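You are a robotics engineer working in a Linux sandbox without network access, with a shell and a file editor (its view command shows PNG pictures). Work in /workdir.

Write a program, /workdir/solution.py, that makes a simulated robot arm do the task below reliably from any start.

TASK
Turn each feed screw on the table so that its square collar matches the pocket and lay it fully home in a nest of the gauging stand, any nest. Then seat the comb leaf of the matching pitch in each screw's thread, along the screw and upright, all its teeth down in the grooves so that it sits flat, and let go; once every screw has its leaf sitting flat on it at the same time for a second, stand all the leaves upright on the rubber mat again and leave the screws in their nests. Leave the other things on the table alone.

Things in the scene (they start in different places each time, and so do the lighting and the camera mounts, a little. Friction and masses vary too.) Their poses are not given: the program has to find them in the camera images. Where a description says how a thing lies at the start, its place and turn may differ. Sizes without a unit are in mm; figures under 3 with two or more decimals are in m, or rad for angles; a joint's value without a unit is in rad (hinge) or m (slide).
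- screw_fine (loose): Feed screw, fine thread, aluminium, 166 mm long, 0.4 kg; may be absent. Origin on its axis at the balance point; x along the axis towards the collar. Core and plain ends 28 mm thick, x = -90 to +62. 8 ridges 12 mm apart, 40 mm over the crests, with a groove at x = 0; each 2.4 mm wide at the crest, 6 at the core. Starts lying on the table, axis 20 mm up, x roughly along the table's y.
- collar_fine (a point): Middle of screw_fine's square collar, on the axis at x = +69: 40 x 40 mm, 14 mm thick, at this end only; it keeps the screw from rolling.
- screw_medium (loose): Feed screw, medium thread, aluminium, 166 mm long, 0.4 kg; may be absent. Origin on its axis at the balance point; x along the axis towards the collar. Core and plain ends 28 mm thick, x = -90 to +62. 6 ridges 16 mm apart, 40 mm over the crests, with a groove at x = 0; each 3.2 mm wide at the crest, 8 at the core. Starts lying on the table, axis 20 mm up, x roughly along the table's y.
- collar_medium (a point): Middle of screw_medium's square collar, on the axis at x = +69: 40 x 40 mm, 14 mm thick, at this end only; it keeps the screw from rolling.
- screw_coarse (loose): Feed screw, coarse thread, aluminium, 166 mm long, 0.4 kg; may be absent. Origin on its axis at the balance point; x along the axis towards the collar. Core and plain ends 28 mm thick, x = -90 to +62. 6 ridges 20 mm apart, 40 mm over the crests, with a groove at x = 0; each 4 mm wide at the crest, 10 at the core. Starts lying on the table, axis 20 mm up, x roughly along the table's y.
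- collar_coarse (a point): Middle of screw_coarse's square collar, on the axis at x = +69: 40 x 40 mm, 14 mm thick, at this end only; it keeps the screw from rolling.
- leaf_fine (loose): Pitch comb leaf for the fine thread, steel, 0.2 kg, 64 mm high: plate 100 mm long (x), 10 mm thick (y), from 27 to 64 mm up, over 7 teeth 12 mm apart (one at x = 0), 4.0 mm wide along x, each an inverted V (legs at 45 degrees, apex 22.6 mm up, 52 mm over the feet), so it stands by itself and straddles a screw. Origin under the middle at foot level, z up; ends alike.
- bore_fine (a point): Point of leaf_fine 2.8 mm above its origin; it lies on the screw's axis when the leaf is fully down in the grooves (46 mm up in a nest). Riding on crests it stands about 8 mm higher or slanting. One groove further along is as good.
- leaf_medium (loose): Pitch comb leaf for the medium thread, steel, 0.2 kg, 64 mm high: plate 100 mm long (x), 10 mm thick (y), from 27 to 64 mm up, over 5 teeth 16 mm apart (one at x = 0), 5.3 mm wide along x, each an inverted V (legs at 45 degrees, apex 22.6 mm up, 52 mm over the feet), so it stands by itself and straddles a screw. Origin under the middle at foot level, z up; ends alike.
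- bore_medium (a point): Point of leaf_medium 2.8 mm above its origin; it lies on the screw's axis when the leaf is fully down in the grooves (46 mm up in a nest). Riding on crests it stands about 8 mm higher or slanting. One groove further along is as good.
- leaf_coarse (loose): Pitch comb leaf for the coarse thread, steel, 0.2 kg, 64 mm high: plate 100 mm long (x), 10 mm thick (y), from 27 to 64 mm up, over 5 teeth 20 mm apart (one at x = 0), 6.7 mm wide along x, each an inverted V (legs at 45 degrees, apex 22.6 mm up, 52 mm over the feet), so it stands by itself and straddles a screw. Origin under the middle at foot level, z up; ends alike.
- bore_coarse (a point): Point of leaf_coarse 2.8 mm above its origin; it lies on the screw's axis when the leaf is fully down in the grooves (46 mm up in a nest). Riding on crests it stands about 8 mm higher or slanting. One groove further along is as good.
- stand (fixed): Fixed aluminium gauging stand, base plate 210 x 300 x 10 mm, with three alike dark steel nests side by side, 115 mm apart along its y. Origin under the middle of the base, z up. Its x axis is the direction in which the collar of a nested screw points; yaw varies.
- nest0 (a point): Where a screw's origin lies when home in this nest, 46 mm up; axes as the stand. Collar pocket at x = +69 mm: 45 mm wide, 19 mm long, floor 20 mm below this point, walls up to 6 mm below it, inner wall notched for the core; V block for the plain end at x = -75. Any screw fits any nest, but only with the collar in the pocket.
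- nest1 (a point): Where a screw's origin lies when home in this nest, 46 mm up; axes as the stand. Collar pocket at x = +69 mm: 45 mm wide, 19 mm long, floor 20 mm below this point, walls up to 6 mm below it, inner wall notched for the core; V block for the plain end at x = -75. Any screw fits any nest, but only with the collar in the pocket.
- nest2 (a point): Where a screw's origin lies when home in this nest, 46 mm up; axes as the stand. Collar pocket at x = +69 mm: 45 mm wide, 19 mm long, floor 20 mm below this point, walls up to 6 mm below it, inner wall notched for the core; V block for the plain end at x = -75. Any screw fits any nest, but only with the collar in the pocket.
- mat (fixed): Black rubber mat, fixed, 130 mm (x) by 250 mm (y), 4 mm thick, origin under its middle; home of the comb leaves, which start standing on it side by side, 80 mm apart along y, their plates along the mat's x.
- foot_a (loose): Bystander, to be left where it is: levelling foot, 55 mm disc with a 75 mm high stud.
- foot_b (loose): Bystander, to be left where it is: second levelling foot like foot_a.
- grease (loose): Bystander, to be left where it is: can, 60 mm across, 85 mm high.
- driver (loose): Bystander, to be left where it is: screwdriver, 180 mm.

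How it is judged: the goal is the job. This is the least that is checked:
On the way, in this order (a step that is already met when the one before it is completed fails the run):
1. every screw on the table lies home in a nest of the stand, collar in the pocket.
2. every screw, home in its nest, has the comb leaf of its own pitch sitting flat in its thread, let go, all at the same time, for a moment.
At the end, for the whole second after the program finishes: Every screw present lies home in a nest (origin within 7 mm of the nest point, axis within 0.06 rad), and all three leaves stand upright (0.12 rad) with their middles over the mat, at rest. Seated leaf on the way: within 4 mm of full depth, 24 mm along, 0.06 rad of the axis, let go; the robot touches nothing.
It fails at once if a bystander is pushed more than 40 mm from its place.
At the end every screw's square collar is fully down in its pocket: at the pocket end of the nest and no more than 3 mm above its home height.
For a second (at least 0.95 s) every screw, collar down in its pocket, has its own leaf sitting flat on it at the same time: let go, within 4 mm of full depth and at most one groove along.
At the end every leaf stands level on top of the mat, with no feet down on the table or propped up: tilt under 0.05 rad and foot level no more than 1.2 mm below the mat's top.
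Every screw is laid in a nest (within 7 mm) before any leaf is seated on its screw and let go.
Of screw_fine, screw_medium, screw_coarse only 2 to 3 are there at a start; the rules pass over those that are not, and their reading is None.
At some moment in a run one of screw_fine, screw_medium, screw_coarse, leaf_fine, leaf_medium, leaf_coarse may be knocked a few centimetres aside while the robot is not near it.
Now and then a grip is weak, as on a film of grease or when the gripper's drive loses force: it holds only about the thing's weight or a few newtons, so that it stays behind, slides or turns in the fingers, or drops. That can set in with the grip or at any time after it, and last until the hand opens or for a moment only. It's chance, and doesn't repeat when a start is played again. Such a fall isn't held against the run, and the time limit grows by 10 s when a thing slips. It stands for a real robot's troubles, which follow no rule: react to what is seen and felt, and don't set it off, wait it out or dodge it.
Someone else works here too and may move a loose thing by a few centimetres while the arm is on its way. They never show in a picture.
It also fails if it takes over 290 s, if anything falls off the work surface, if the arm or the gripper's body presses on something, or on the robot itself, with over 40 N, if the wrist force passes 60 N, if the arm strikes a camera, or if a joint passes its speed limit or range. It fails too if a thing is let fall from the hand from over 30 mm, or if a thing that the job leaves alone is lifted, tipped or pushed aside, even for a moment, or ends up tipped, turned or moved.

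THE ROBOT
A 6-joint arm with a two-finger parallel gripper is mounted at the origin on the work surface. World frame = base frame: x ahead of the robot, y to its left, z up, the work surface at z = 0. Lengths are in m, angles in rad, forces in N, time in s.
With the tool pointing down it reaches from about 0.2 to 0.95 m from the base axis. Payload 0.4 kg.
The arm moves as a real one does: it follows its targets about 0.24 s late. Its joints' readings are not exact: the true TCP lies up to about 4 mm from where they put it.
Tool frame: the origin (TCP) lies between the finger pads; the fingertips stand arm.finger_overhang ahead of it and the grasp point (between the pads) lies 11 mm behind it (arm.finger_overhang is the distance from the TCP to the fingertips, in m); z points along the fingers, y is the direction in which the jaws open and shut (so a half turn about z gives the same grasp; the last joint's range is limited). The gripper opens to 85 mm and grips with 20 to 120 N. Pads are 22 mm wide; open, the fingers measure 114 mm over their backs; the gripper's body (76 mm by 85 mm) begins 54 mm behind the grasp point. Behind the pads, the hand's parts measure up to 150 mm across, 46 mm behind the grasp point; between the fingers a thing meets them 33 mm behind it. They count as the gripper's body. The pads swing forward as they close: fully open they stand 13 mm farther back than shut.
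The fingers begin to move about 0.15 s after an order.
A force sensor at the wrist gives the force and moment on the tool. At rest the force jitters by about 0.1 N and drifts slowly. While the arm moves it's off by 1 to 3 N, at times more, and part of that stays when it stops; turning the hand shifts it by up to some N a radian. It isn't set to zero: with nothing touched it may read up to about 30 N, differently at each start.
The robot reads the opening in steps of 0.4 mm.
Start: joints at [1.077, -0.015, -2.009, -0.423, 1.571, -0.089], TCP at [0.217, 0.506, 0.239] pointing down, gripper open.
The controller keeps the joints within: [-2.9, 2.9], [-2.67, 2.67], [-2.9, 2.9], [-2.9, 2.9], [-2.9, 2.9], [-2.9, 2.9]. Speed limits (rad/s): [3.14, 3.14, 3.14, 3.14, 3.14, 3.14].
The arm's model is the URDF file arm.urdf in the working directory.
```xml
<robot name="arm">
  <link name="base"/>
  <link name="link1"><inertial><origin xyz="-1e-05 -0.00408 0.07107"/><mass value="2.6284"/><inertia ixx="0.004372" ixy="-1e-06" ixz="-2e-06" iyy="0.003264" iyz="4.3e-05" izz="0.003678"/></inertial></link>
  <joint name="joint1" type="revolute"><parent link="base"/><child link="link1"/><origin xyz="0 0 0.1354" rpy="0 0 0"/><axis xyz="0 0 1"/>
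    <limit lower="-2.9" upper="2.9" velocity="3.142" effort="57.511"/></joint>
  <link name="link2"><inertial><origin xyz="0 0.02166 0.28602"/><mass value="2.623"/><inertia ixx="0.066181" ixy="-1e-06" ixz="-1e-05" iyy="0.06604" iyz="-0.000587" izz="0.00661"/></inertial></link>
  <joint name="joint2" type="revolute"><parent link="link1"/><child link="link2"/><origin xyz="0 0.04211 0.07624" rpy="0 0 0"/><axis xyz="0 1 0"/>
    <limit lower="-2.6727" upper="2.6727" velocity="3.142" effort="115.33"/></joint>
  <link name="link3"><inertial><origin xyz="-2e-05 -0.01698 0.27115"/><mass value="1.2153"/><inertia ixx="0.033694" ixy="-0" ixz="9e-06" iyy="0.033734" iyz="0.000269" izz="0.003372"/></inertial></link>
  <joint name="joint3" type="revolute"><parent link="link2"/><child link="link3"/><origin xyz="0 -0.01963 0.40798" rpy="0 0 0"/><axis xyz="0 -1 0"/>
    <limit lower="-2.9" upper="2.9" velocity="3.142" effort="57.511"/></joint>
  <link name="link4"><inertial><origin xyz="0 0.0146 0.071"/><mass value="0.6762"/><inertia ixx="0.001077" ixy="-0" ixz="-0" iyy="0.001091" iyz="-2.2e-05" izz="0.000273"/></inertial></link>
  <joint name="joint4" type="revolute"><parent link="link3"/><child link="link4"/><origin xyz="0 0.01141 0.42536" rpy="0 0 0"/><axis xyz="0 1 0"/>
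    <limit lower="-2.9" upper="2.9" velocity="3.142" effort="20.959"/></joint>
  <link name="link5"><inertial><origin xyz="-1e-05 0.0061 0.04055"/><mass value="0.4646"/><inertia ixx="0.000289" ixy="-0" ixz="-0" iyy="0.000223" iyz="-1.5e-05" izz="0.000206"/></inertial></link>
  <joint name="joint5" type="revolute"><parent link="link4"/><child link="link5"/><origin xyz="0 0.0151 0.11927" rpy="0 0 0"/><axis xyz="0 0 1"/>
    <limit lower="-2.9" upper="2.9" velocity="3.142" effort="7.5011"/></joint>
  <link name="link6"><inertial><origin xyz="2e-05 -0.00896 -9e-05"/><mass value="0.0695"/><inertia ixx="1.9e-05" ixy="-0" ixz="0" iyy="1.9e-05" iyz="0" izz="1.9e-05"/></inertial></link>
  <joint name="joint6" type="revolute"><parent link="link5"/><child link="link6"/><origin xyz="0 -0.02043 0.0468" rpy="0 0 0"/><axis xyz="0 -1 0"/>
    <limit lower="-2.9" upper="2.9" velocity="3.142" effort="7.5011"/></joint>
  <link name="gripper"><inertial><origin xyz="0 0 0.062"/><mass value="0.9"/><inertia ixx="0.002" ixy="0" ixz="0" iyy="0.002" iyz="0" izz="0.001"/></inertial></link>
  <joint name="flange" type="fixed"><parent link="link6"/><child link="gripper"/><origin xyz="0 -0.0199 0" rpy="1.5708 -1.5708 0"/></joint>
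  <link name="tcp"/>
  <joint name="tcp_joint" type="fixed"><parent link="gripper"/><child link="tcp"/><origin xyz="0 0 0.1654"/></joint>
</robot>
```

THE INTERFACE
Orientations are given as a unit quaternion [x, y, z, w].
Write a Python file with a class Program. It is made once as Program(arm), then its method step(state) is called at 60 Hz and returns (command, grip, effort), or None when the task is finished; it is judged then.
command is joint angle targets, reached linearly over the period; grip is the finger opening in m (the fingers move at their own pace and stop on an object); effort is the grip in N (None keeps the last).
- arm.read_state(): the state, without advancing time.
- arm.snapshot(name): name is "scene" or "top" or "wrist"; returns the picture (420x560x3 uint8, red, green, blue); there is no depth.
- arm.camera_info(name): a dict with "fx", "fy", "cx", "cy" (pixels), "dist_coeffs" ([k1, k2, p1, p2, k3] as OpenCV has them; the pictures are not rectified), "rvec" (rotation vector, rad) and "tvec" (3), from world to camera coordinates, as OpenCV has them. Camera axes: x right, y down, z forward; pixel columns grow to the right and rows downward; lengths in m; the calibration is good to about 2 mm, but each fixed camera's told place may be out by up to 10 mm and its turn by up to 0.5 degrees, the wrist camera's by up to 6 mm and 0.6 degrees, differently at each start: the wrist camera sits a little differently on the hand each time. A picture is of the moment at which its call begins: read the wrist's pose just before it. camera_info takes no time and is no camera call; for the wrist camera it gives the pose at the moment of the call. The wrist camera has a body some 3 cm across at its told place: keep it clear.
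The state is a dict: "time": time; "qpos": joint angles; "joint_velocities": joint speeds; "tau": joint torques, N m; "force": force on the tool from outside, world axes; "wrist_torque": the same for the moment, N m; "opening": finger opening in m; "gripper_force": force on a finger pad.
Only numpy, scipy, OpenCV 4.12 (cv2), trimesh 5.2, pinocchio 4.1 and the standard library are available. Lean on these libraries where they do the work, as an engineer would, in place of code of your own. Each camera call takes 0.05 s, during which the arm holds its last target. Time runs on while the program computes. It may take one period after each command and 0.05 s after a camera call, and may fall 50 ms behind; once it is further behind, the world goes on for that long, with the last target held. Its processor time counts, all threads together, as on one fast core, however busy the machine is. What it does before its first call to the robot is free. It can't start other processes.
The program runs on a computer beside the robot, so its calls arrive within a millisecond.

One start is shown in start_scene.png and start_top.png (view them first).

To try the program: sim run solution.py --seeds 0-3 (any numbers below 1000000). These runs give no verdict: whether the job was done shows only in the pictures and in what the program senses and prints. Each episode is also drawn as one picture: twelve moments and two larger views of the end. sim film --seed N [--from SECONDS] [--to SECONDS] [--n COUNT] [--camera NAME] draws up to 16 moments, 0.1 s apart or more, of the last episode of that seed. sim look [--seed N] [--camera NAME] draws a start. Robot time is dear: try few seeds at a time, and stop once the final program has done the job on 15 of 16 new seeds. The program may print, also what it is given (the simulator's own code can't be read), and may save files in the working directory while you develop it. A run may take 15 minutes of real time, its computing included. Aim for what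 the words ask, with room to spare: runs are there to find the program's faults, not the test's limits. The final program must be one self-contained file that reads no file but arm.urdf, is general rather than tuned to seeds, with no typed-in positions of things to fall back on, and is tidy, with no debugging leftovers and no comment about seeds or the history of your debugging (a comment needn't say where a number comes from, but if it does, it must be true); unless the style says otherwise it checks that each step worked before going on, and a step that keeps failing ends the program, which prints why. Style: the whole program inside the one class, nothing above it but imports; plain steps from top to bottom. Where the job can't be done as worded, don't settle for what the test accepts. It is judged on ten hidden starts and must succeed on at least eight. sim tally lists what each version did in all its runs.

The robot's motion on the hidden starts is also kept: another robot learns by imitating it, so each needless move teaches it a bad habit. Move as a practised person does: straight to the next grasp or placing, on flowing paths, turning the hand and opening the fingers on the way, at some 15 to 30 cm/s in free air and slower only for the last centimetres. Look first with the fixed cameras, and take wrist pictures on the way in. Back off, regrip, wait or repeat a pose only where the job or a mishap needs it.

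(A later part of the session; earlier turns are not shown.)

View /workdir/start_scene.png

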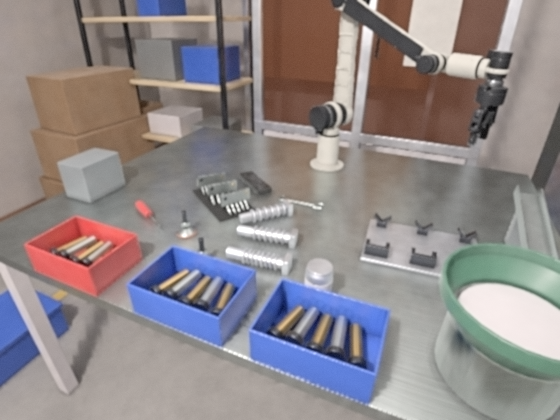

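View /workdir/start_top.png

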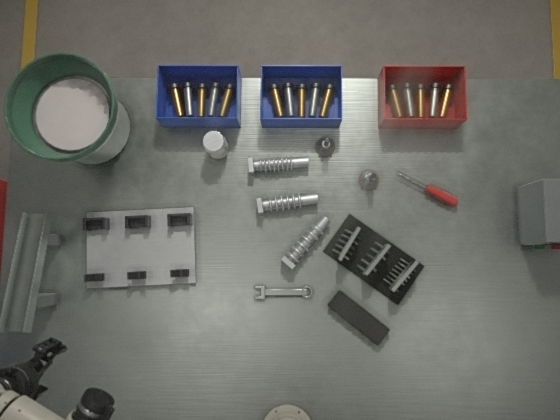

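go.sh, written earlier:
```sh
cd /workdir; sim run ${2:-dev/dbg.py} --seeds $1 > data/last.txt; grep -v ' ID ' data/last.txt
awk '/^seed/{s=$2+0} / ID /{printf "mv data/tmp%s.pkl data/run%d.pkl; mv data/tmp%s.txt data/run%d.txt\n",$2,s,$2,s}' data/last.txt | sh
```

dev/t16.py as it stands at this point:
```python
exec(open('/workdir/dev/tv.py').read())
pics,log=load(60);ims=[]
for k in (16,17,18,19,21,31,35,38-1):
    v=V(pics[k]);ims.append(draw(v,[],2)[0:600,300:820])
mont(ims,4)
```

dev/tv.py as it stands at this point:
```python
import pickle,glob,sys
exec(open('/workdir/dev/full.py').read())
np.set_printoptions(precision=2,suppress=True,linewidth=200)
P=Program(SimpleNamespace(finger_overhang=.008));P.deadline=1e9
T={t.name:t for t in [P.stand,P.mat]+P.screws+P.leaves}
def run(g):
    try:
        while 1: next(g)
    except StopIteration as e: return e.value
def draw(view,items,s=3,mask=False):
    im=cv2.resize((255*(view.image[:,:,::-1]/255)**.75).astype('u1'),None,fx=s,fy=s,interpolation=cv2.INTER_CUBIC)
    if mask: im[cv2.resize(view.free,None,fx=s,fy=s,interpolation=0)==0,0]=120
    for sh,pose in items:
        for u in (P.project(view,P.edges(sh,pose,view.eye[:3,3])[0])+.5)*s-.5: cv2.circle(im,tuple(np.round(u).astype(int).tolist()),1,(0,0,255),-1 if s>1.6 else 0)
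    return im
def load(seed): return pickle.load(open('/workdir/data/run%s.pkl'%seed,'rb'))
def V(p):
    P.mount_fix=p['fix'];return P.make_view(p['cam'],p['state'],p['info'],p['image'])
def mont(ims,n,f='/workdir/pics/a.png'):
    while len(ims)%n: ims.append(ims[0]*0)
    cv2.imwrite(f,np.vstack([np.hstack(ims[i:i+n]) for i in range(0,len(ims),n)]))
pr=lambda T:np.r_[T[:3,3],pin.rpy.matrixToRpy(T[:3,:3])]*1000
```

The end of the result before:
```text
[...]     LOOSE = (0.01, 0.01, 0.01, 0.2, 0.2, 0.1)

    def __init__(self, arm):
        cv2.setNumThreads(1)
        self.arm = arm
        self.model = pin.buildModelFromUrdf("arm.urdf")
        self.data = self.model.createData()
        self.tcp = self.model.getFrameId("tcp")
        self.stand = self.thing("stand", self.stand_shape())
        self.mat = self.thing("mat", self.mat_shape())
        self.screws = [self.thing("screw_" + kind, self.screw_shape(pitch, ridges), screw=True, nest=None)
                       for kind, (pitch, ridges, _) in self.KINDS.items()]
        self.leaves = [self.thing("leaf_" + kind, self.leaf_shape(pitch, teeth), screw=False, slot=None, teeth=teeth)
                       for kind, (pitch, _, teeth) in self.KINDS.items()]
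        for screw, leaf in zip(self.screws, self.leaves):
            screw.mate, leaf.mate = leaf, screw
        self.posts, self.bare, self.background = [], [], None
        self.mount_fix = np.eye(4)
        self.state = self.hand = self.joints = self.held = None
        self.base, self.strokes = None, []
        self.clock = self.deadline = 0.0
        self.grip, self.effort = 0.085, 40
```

```bash
cd /workdir && cat > dev/vp.py <<'E'
exec(open('/workdir/dev/tv.py').read())
pics,log=load(sys.argv[1]);t=np.array([l[0]['time'] for l in log]);X=np.array([P.tool_pose(l[0]['qpos'])[:3,3] for l in log])
v=np.linalg.norm(np.gradient(X,t,axis=0),axis=1);o=np.array([l[0]['opening'] for l in log])
im=np.full((900,1600,3),255,'u1')
for r in range(3):
  m=(t>=r*28)&(t<r*28+28);x=(t[m]-r*28)*57
  for y in (0,.1,.2,.3): cv2.line(im,(0,int(r*300+290-y*800)),(1600,int(r*300+290-y*800)),(220,220,220))
  for d,c in ((v,(0,0,255)),(X[:,2],(255,0,0)),(o,(0,150,0))):
    cv2.polylines(im,[np.c_[x,r*300+290-d[m]*800].astype('i4')],0,c,1)
cv2.imwrite('pics/a.png',im)
E
python3 dev/vp.py 104
```

View /workdir/pics/a.png

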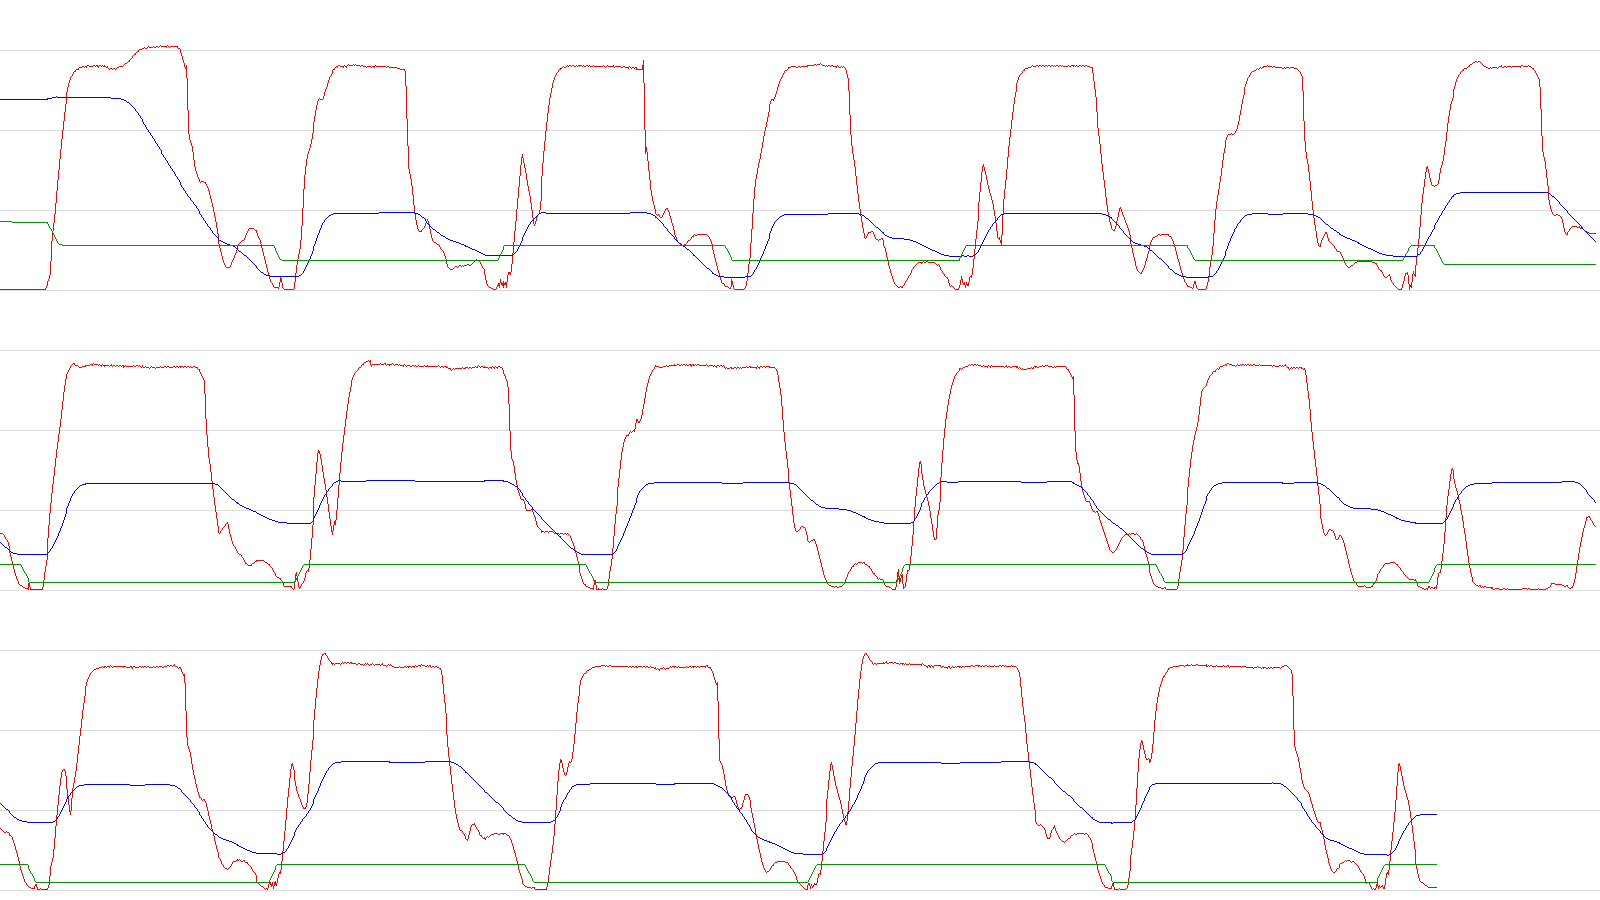

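```bash
cd /workdir && sim run solution.py --seeds 200-203
```

```text
seed 200: ran (52.18 s, 0.28 s of it while the program computed)
  peaks (forces smoothed over 0.04 s; joint_speed as a share of its limit): {'wrist_N': 11.46, 'joint_speed': 0.53}
  printed:
    0.7 s: found screw_medium, screw_fine
    35.3 s: every screw has its leaf sitting flat on it
    50.9 s: done: the screws are in their nests and the leaves stand on the mat
seed 201: ran (89.98 s, 0.1 s of it while the program computed)
  peaks (forces smoothed over 0.04 s; joint_speed as a share of its limit): {'wrist_N': 12.87, 'joint_speed': 0.57}; upsets: ['leaf_fine knocked at 11.1 s']
  printed:
    0.5 s: found screw_fine, screw_medium, screw_coarse
    13.7 s: screw_coarse has shifted in the fingers
    16.1 s: leaf_fine has been moved
    57.5 s: every screw has its leaf sitting flat on it
    68.8 s: leaf_coarse slipped out of the fingers
    88.7 s: done: the screws are in their nests and the leaves stand on the mat
seed 202: ran (79.24 s, 0.41 s of it while the program computed)
  peaks (forces smoothed over 0.04 s; joint_speed as a share of its limit): {'wrist_N': 15.41, 'joint_speed': 0.51}; upsets: ['screw_medium knocked at 35.4 s']
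  printed:
    0.9 s: found screw_fine, screw_medium, screw_coarse
    31.1 s: leaf_coarse has shifted in the fingers
    53.0 s: every screw has its leaf sitting flat on it
    77.9 s: done: the screws are in their nests and the leaves stand on the mat
seed 203: ran (83.6 s, 0.37 s of it while the program computed)
  peaks (forces smoothed over 0.04 s; joint_speed as a share of its limit): {'wrist_N': 10.61, 'joint_speed': 0.41}; upsets: ['screw_fine was moved 23 mm at 2.8 s', 'leaf_coarse knocked at 15.2 s']
  printed:
    0.8 s: found screw_fine, screw_medium, screw_coarse
    17.6 s: leaf_coarse has been moved
    56.1 s: every screw has its leaf sitting flat on it
    82.3 s: done: the screws are in their nests and the leaves stand on the mat
seed 200 drawn, picture: /workdir/pics/film_144_200.png
seed 201 drawn, picture: /workdir/pics/film_144_201.png
seed 202 drawn, picture: /workdir/pics/film_144_202.png
seed 203 drawn, picture: /workdir/pics/film_144_203.png
4 run
```

```bash
cd /workdir && sim film --seed 201 --from 57.3 --to 57.4 --n 1 --camera wrist; sim film --seed 201 --from 57.3 --to 57.4 --n 1 --camera scene; cat > dev/ends.py <<'E'
import cv2,sys,glob,numpy as np,os
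ims=[]
for s in sys.argv[1:]:
    f=max((x for x in glob.glob('pics/film_*_%s.png'%s) if cv2.imread(x).shape[:2]==(1125,1200)),key=os.path.getmtime);im=cv2.imread(f)
    w=im[675:,:600];t=cv2.resize(im[790:1060,670:1160],None,fx=450/270,fy=450/270,interpolation=cv2.INTER_CUBIC)
    r=(255*(np.hstack([w,t])/255)**.75).astype('u1');cv2.putText(r,s,(200,25),0,.8,(0,255,255),2);ims.append(r)
cv2.imwrite('pics/a.png',np.vstack(ims))
E
python3 dev/ends.py 200 201 202 203
```

View /workdir/pics/a.png

```text
picture: /workdir/pics/part_1_201.png
picture: /workdir/pics/part_2_201.png
```

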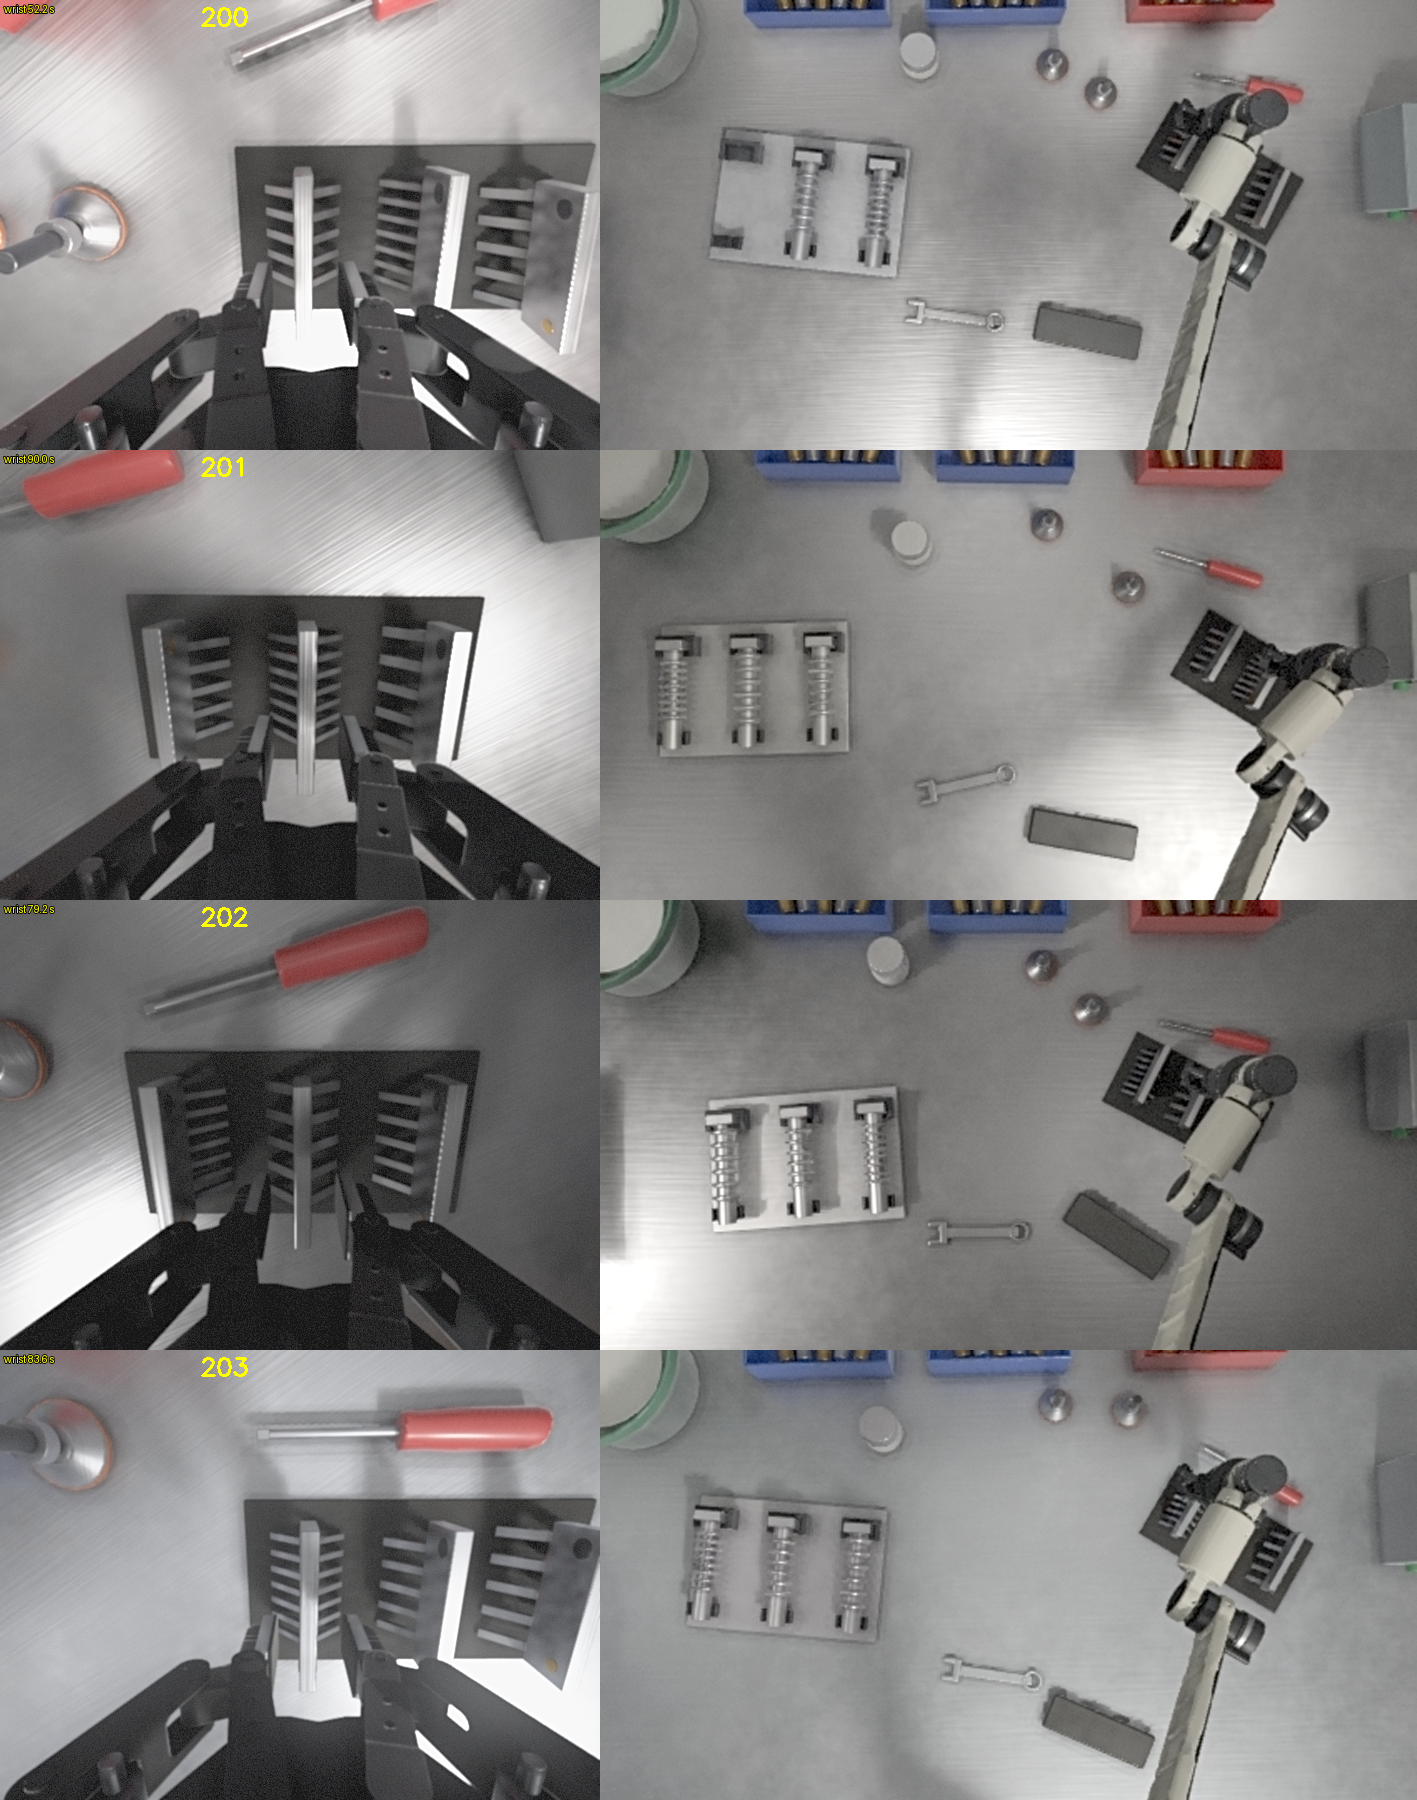

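View /workdir/pics/part_1_201.png

```bash
cd /workdir && sim run solution.py --seeds 204-207; python3 dev/ends.py 204 205 206 207
```

View /workdir/pics/a.png

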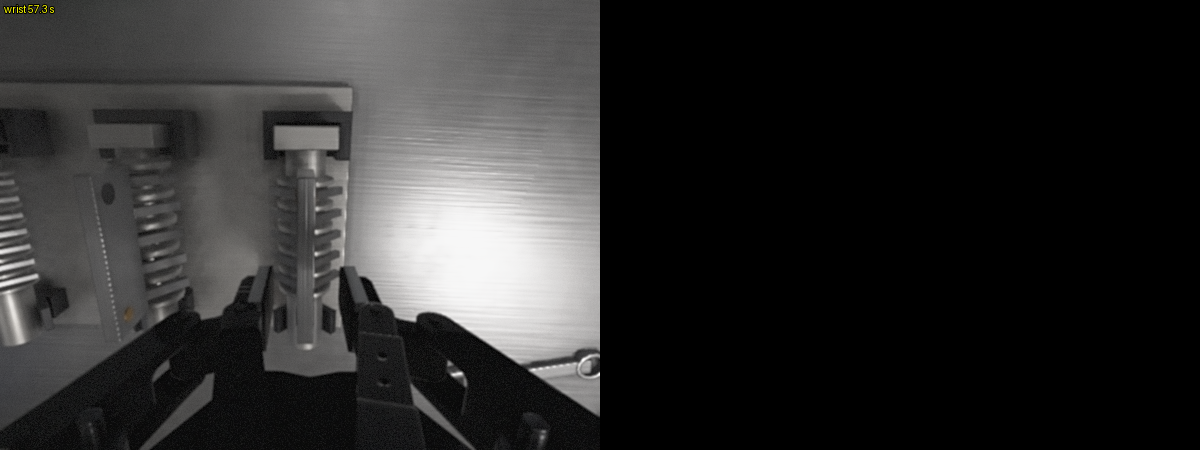

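```text
seed 204: ran (94.72 s, 5.49 s of it while the program computed)
  peaks (forces smoothed over 0.04 s; joint_speed as a share of its limit): {'wrist_N': 35.96, 'joint_speed': 0.53}; upsets: ['screw_fine knocked at 24.6 s']
  printed:
    0.8 s: found screw_fine, screw_coarse, screw_medium
    20.2 s: screw_coarse slipped out of the fingers
    54.6 s: every screw has its leaf sitting flat on it
    67.7 s: leaf_medium has shifted in the fingers
    70.5 s: leaf_coarse has been moved
    70.8 s: leaf_medium did not end up in its place
    74.3 s: leaf_medium has been moved
    76.8 s: leaf_medium has been moved
    78.5 s: leaf_medium has been moved
    83.0 s: leaf_medium is not square between the fingers
    88.8 s: leaf_medium has been moved
    93.4 s: leaf_medium is not square between the fingers
    Stopped: leaf_medium could not be brought to its place in 7 tries
seed 205: ran (86.75 s, 0.05 s of it while the program computed)
  peaks (forces smoothed over 0.04 s; joint_speed as a share of its limit): {'wrist_N': 12.38, 'joint_speed': 0.73}; upsets: ['screw_fine was moved 21 mm at 2.4 s', 'screw_fine knocked at 17.9 s']
  printed:
    0.5 s: found screw_fine, screw_medium, screw_coarse
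    8.3 s: screw_fine has been moved
    13.8 s: screw_fine has shifted in the fingers
    57.4 s: every screw has its leaf sitting flat on it
    72.7 s: leaf_fine has shifted in the fingers
    85.5 s: done: the screws are in their nests and the leaves stand on the mat
seed 206: ran (54.79 s, 0.33 s of it while the program computed)
  peaks (forces smoothed over 0.04 s; joint_speed as a share of its limit): {'wrist_N': 12.8, 'joint_speed': 0.7}; upsets: ['screw_medium was moved 22 mm at 2.8 s']
  printed:
    0.7 s: found screw_medium, screw_coarse
    37.0 s: every screw has its leaf sitting flat on it
    53.5 s: done: the screws are in their nests and the leaves stand on the mat
seed 207: ran (77.07 s, 3.27 s of it while the program computed)
  peaks (forces smoothed over 0.04 s; joint_speed as a share of its limit): {'wrist_N': 18.65, 'joint_speed': 0.79}; upsets: ['screw_medium was moved 16 mm at 3.0 s', 'leaf_medium knocked at 47.5 s']
  printed:
    0.8 s: found screw_medium, screw_coarse
    5.6 s: screw_coarse slipped out of the fingers
    12.3 s: screw_medium has been moved
    37.3 s: every screw has its leaf sitting flat on it
    49.7 s: leaf_coarse has shifted in the fingers
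    53.2 s: leaf_medium is not where it was
    56.6 s: leaf_medium has been moved
    59.9 s: leaf_medium is not where it was
    68.7 s: leaf_fine has been moved
    68.8 s: leaf_medium has been set straight
    75.8 s: done: the screws are in their nests and the leaves stand on the mat
seed 204 drawn, picture: /workdir/pics/film_148_204.png
seed 205 drawn, picture: /workdir/pics/film_148_205.png
seed 206 drawn, picture: /workdir/pics/film_148_206.png
seed 207 drawn, picture: /workdir/pics/film_148_207.png
4 run
```

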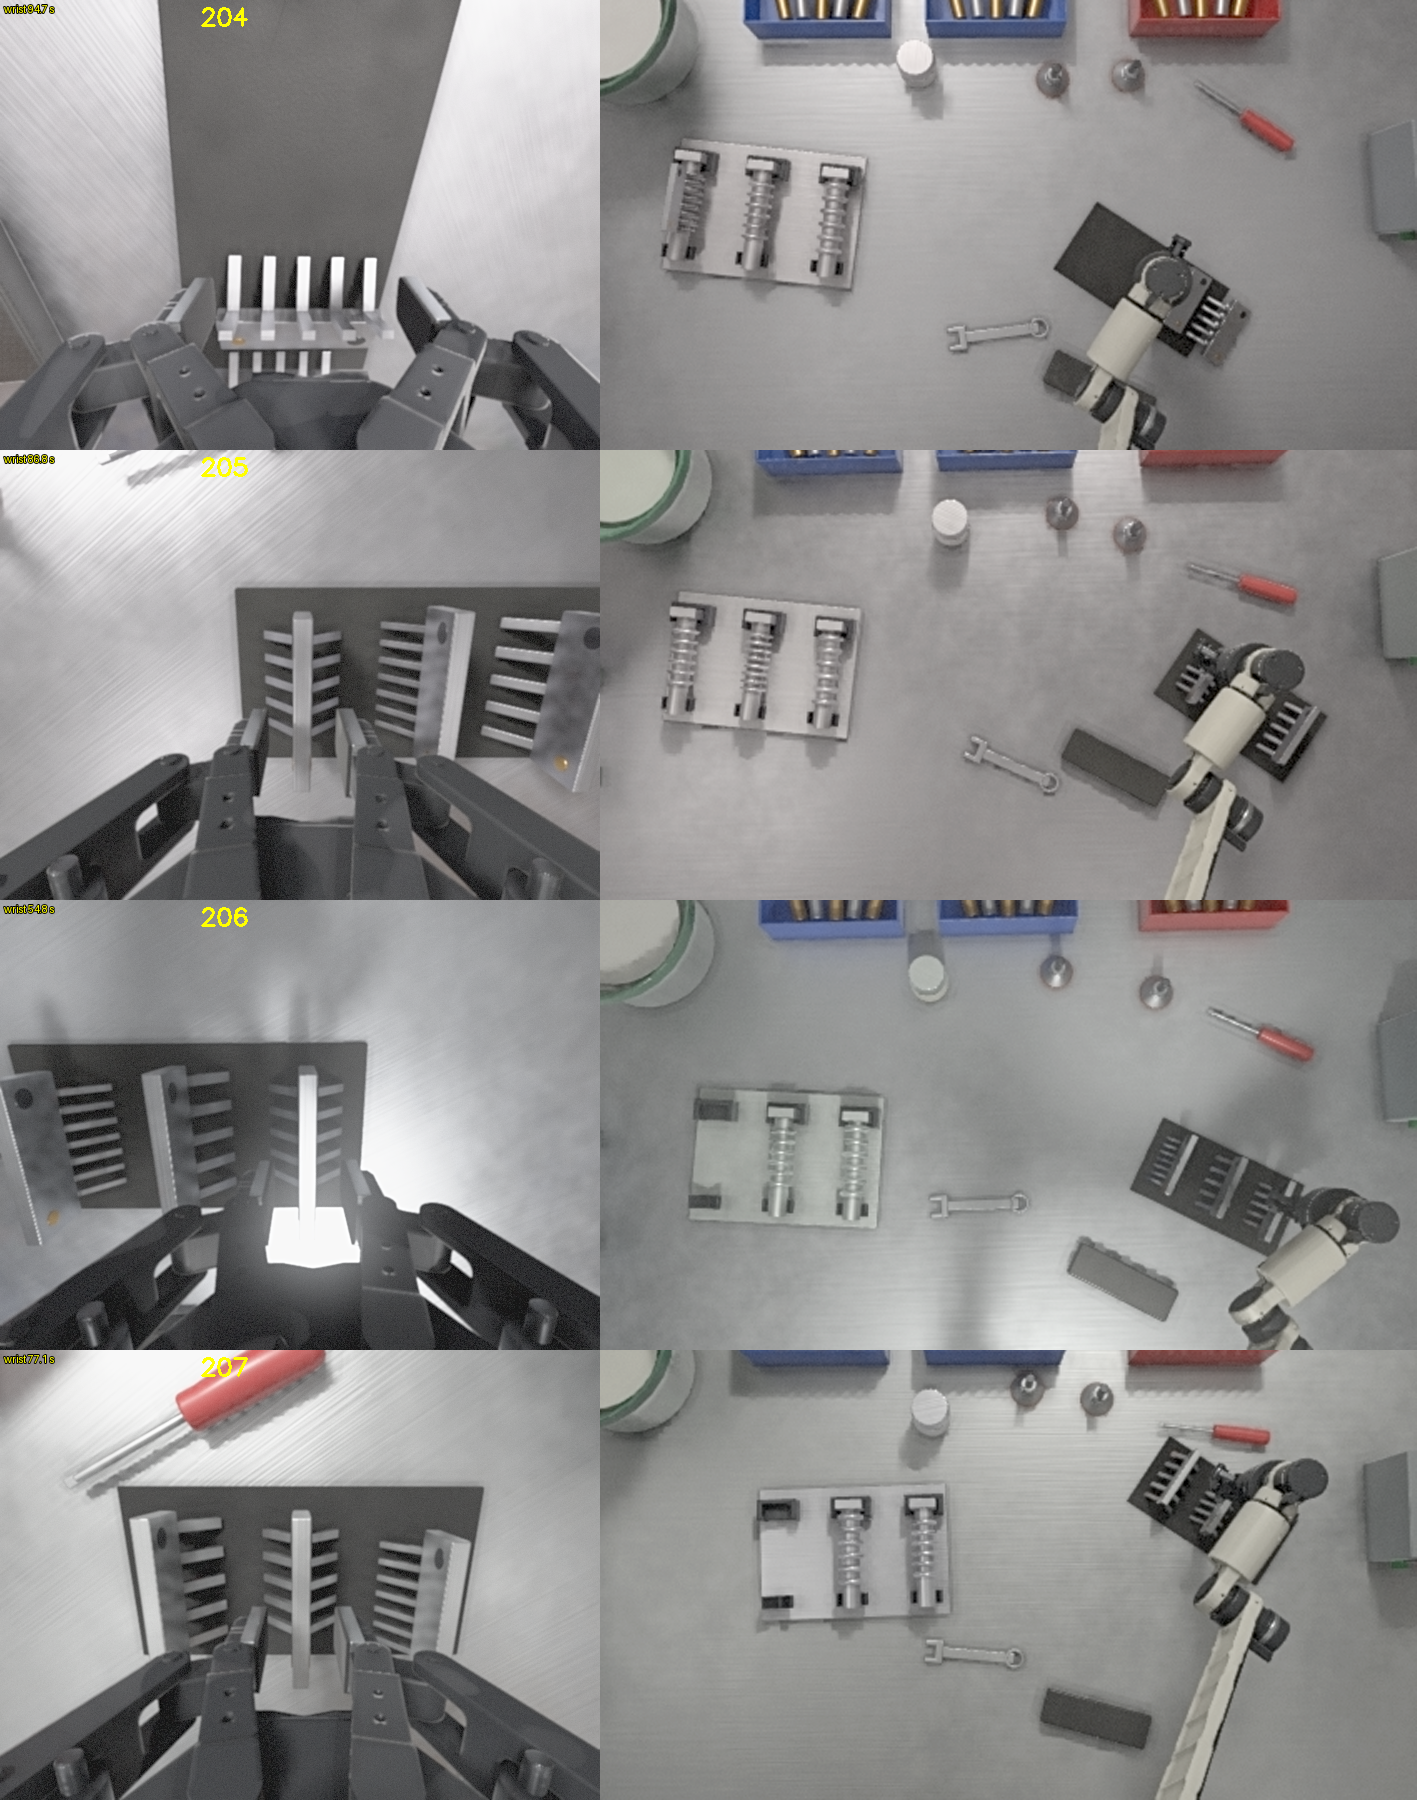

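```bash
cd /workdir && sim film --seed 204 --from 66.4 --to 71 --n 16 --camera wrist; sim film --seed 204 --from 72 --to 93 --n 16 --camera wrist;  sim film --seed 207 --from 47 --to 69 --n 16 --camera wrist
```

```text
picture: /workdir/pics/part_3_204.png
picture: /workdir/pics/part_4_204.png
picture: /workdir/pics/part_5_207.png
```

View /workdir/pics/part_3_204.png

View /workdir/pics/part_4_204.png

View /workdir/pics/part_5_207.png

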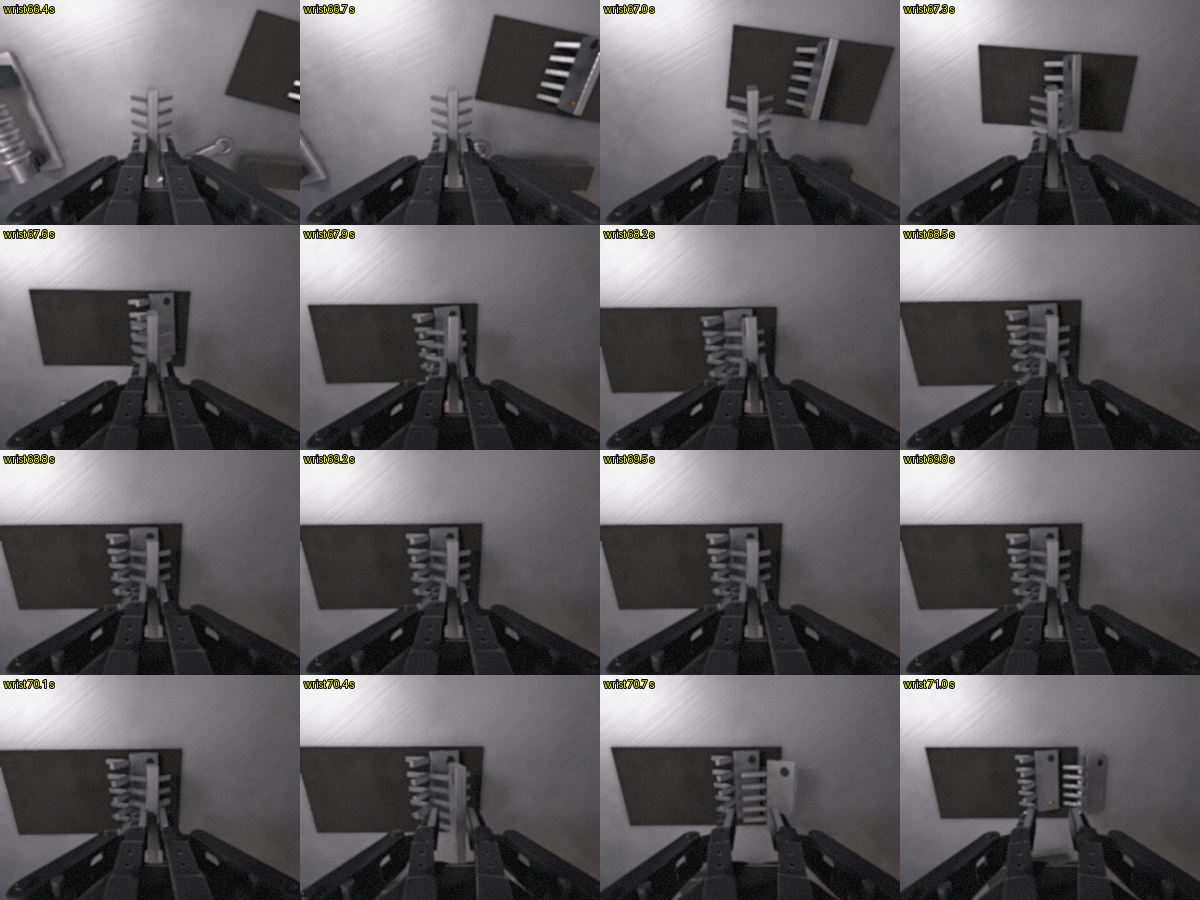

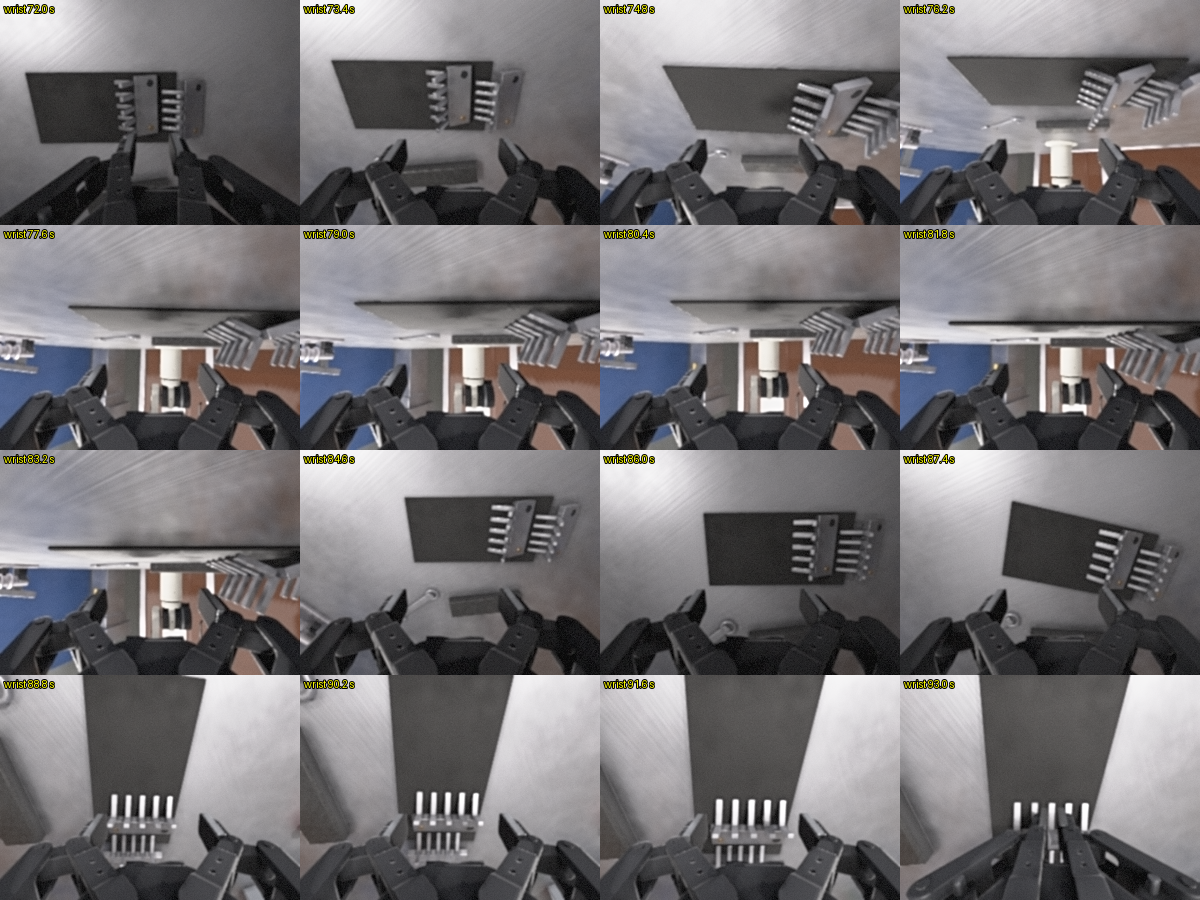

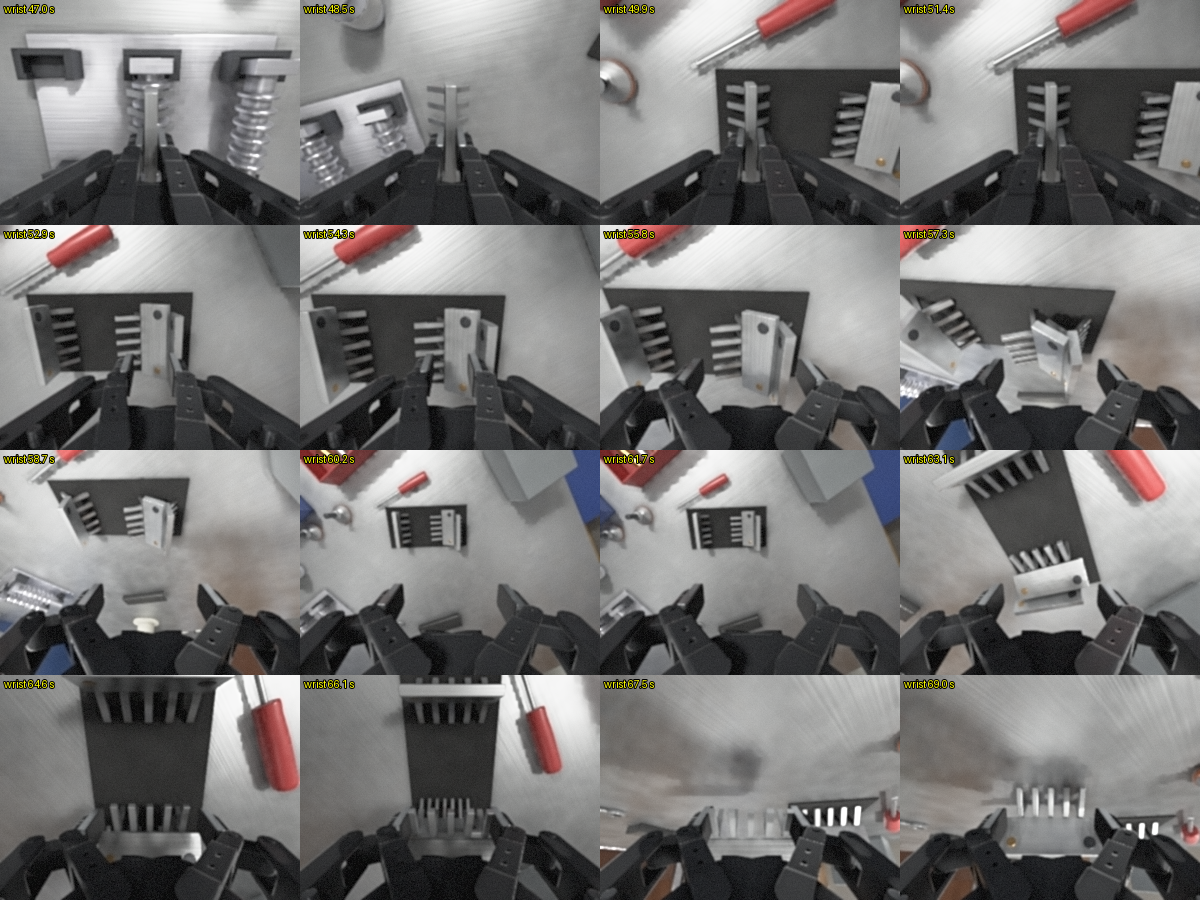

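```bash
cd /workdir && sh dev/go.sh 207; awk '$1>46' data/run207.txt | grep -v ' hunt ' | cut -c1-170; ls data/run*.pkl; grep -c hunted data/run*.txt
```

```text
seed 207: ran (49.92 s, 0.25 s of it while the program computed)
  peaks (forces smoothed over 0.04 s; joint_speed as a share of its limit): {'wrist_N': 13.72, 'joint_speed': 0.72}; upsets: ['screw_medium was moved 16 mm at 3.1 s']
  printed:
    0.8 s: found screw_medium, screw_coarse
    8.6 s: screw_medium has been moved
    33.7 s: every screw has its leaf sitting flat on it
    48.5 s: done: the screws are in their nests and the leaves stand on the mat
seed 207 drawn, picture: /workdir/pics/film_149_207.png
1 run
46.08 #35 spot mat 0.00 [ 0.4  0.1 -0.6  0.1 -2.   0.2] 1.03 1.03 0.70 z -2.51
47.37 #35 down leaf_coarse [-0.5  0.1  1.5  2.1  1.4 -0. ]
47.57 #36 top screw_medium False 0.47 0.84 0 [0. 0.] 0.46 [ 0.  0.  0. -0. -0. -0.]
47.63 #36 top screw_coarse False 0.43 0.65 0 [0. 0.] 0.42 [ 0.  0.  0.  0. -0.  0.]
47.68 #36 top leaf_fine False 0.62 0.89 0.13 [ 0. -0.] 0.69 [ 0. -0. -0.  0. -0. -0.]
47.92 #37 spot leaf_coarse 0.01 [-0.5 -0.1  0.2 -2.4  0.7 -8.6] 0.87 0.87 0.77 z 1.79
48.42 #39 top screw_medium False 0.47 0.85 0 [0. 0.] 0.46 [ 0.  0.  0. -0. -0. -0.]
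48.43 #39 top screw_coarse False 0.43 0.66 0 [0. 0.] 0.42 [ 0.  0.  0.  0. -0.  0.]
48.48 #39 spot leaf_fine 0.05 [  2.3   1.9   0.2  -1.1  -2.2 -17. ] 0.77 0.77 0.56 z 1.58
48.50 #39 spot leaf_medium 0.05 [-0.   0.4  0.1  0.  -4.9 -3.2] 0.91 0.91 0.74 z 2.15
48.52 #39 spot leaf_coarse 0.05 [-0.4 -0.3  0.4 -1.7 -0.3 -0.8] 0.90 0.90 0.96 z 2.19
48.52 #39 ** done: the screws are in their nests and the leaves stand on the mat
data/run1.pkl
data/run100.pkl
data/run1001.pkl
data/run1003.pkl
data/run101.pkl
data/run1013.pkl
data/run102.pkl
data/run103.pkl
data/run104.pkl
data/run105.pkl
data/run2.pkl
data/run207.pkl
data/run26.pkl
data/run3.pkl
data/run4.pkl
data/run42.pkl
data/run5.pkl
data/run60.pkl
data/run89.pkl
data/run9.pkl
data/run1.txt:0
data/run100.txt:0
data/run101.txt:1
data/run102.txt:6
data/run103.txt:0
data/run104.txt:0
data/run105.txt:0
data/run2.txt:0
data/run207.txt:0
data/run26.txt:0
data/run3.txt:3
data/run4.txt:0
data/run42.txt:0
data/run5.txt:5
data/run60.txt:0
data/run89.txt:0
data/run9.txt:0
```

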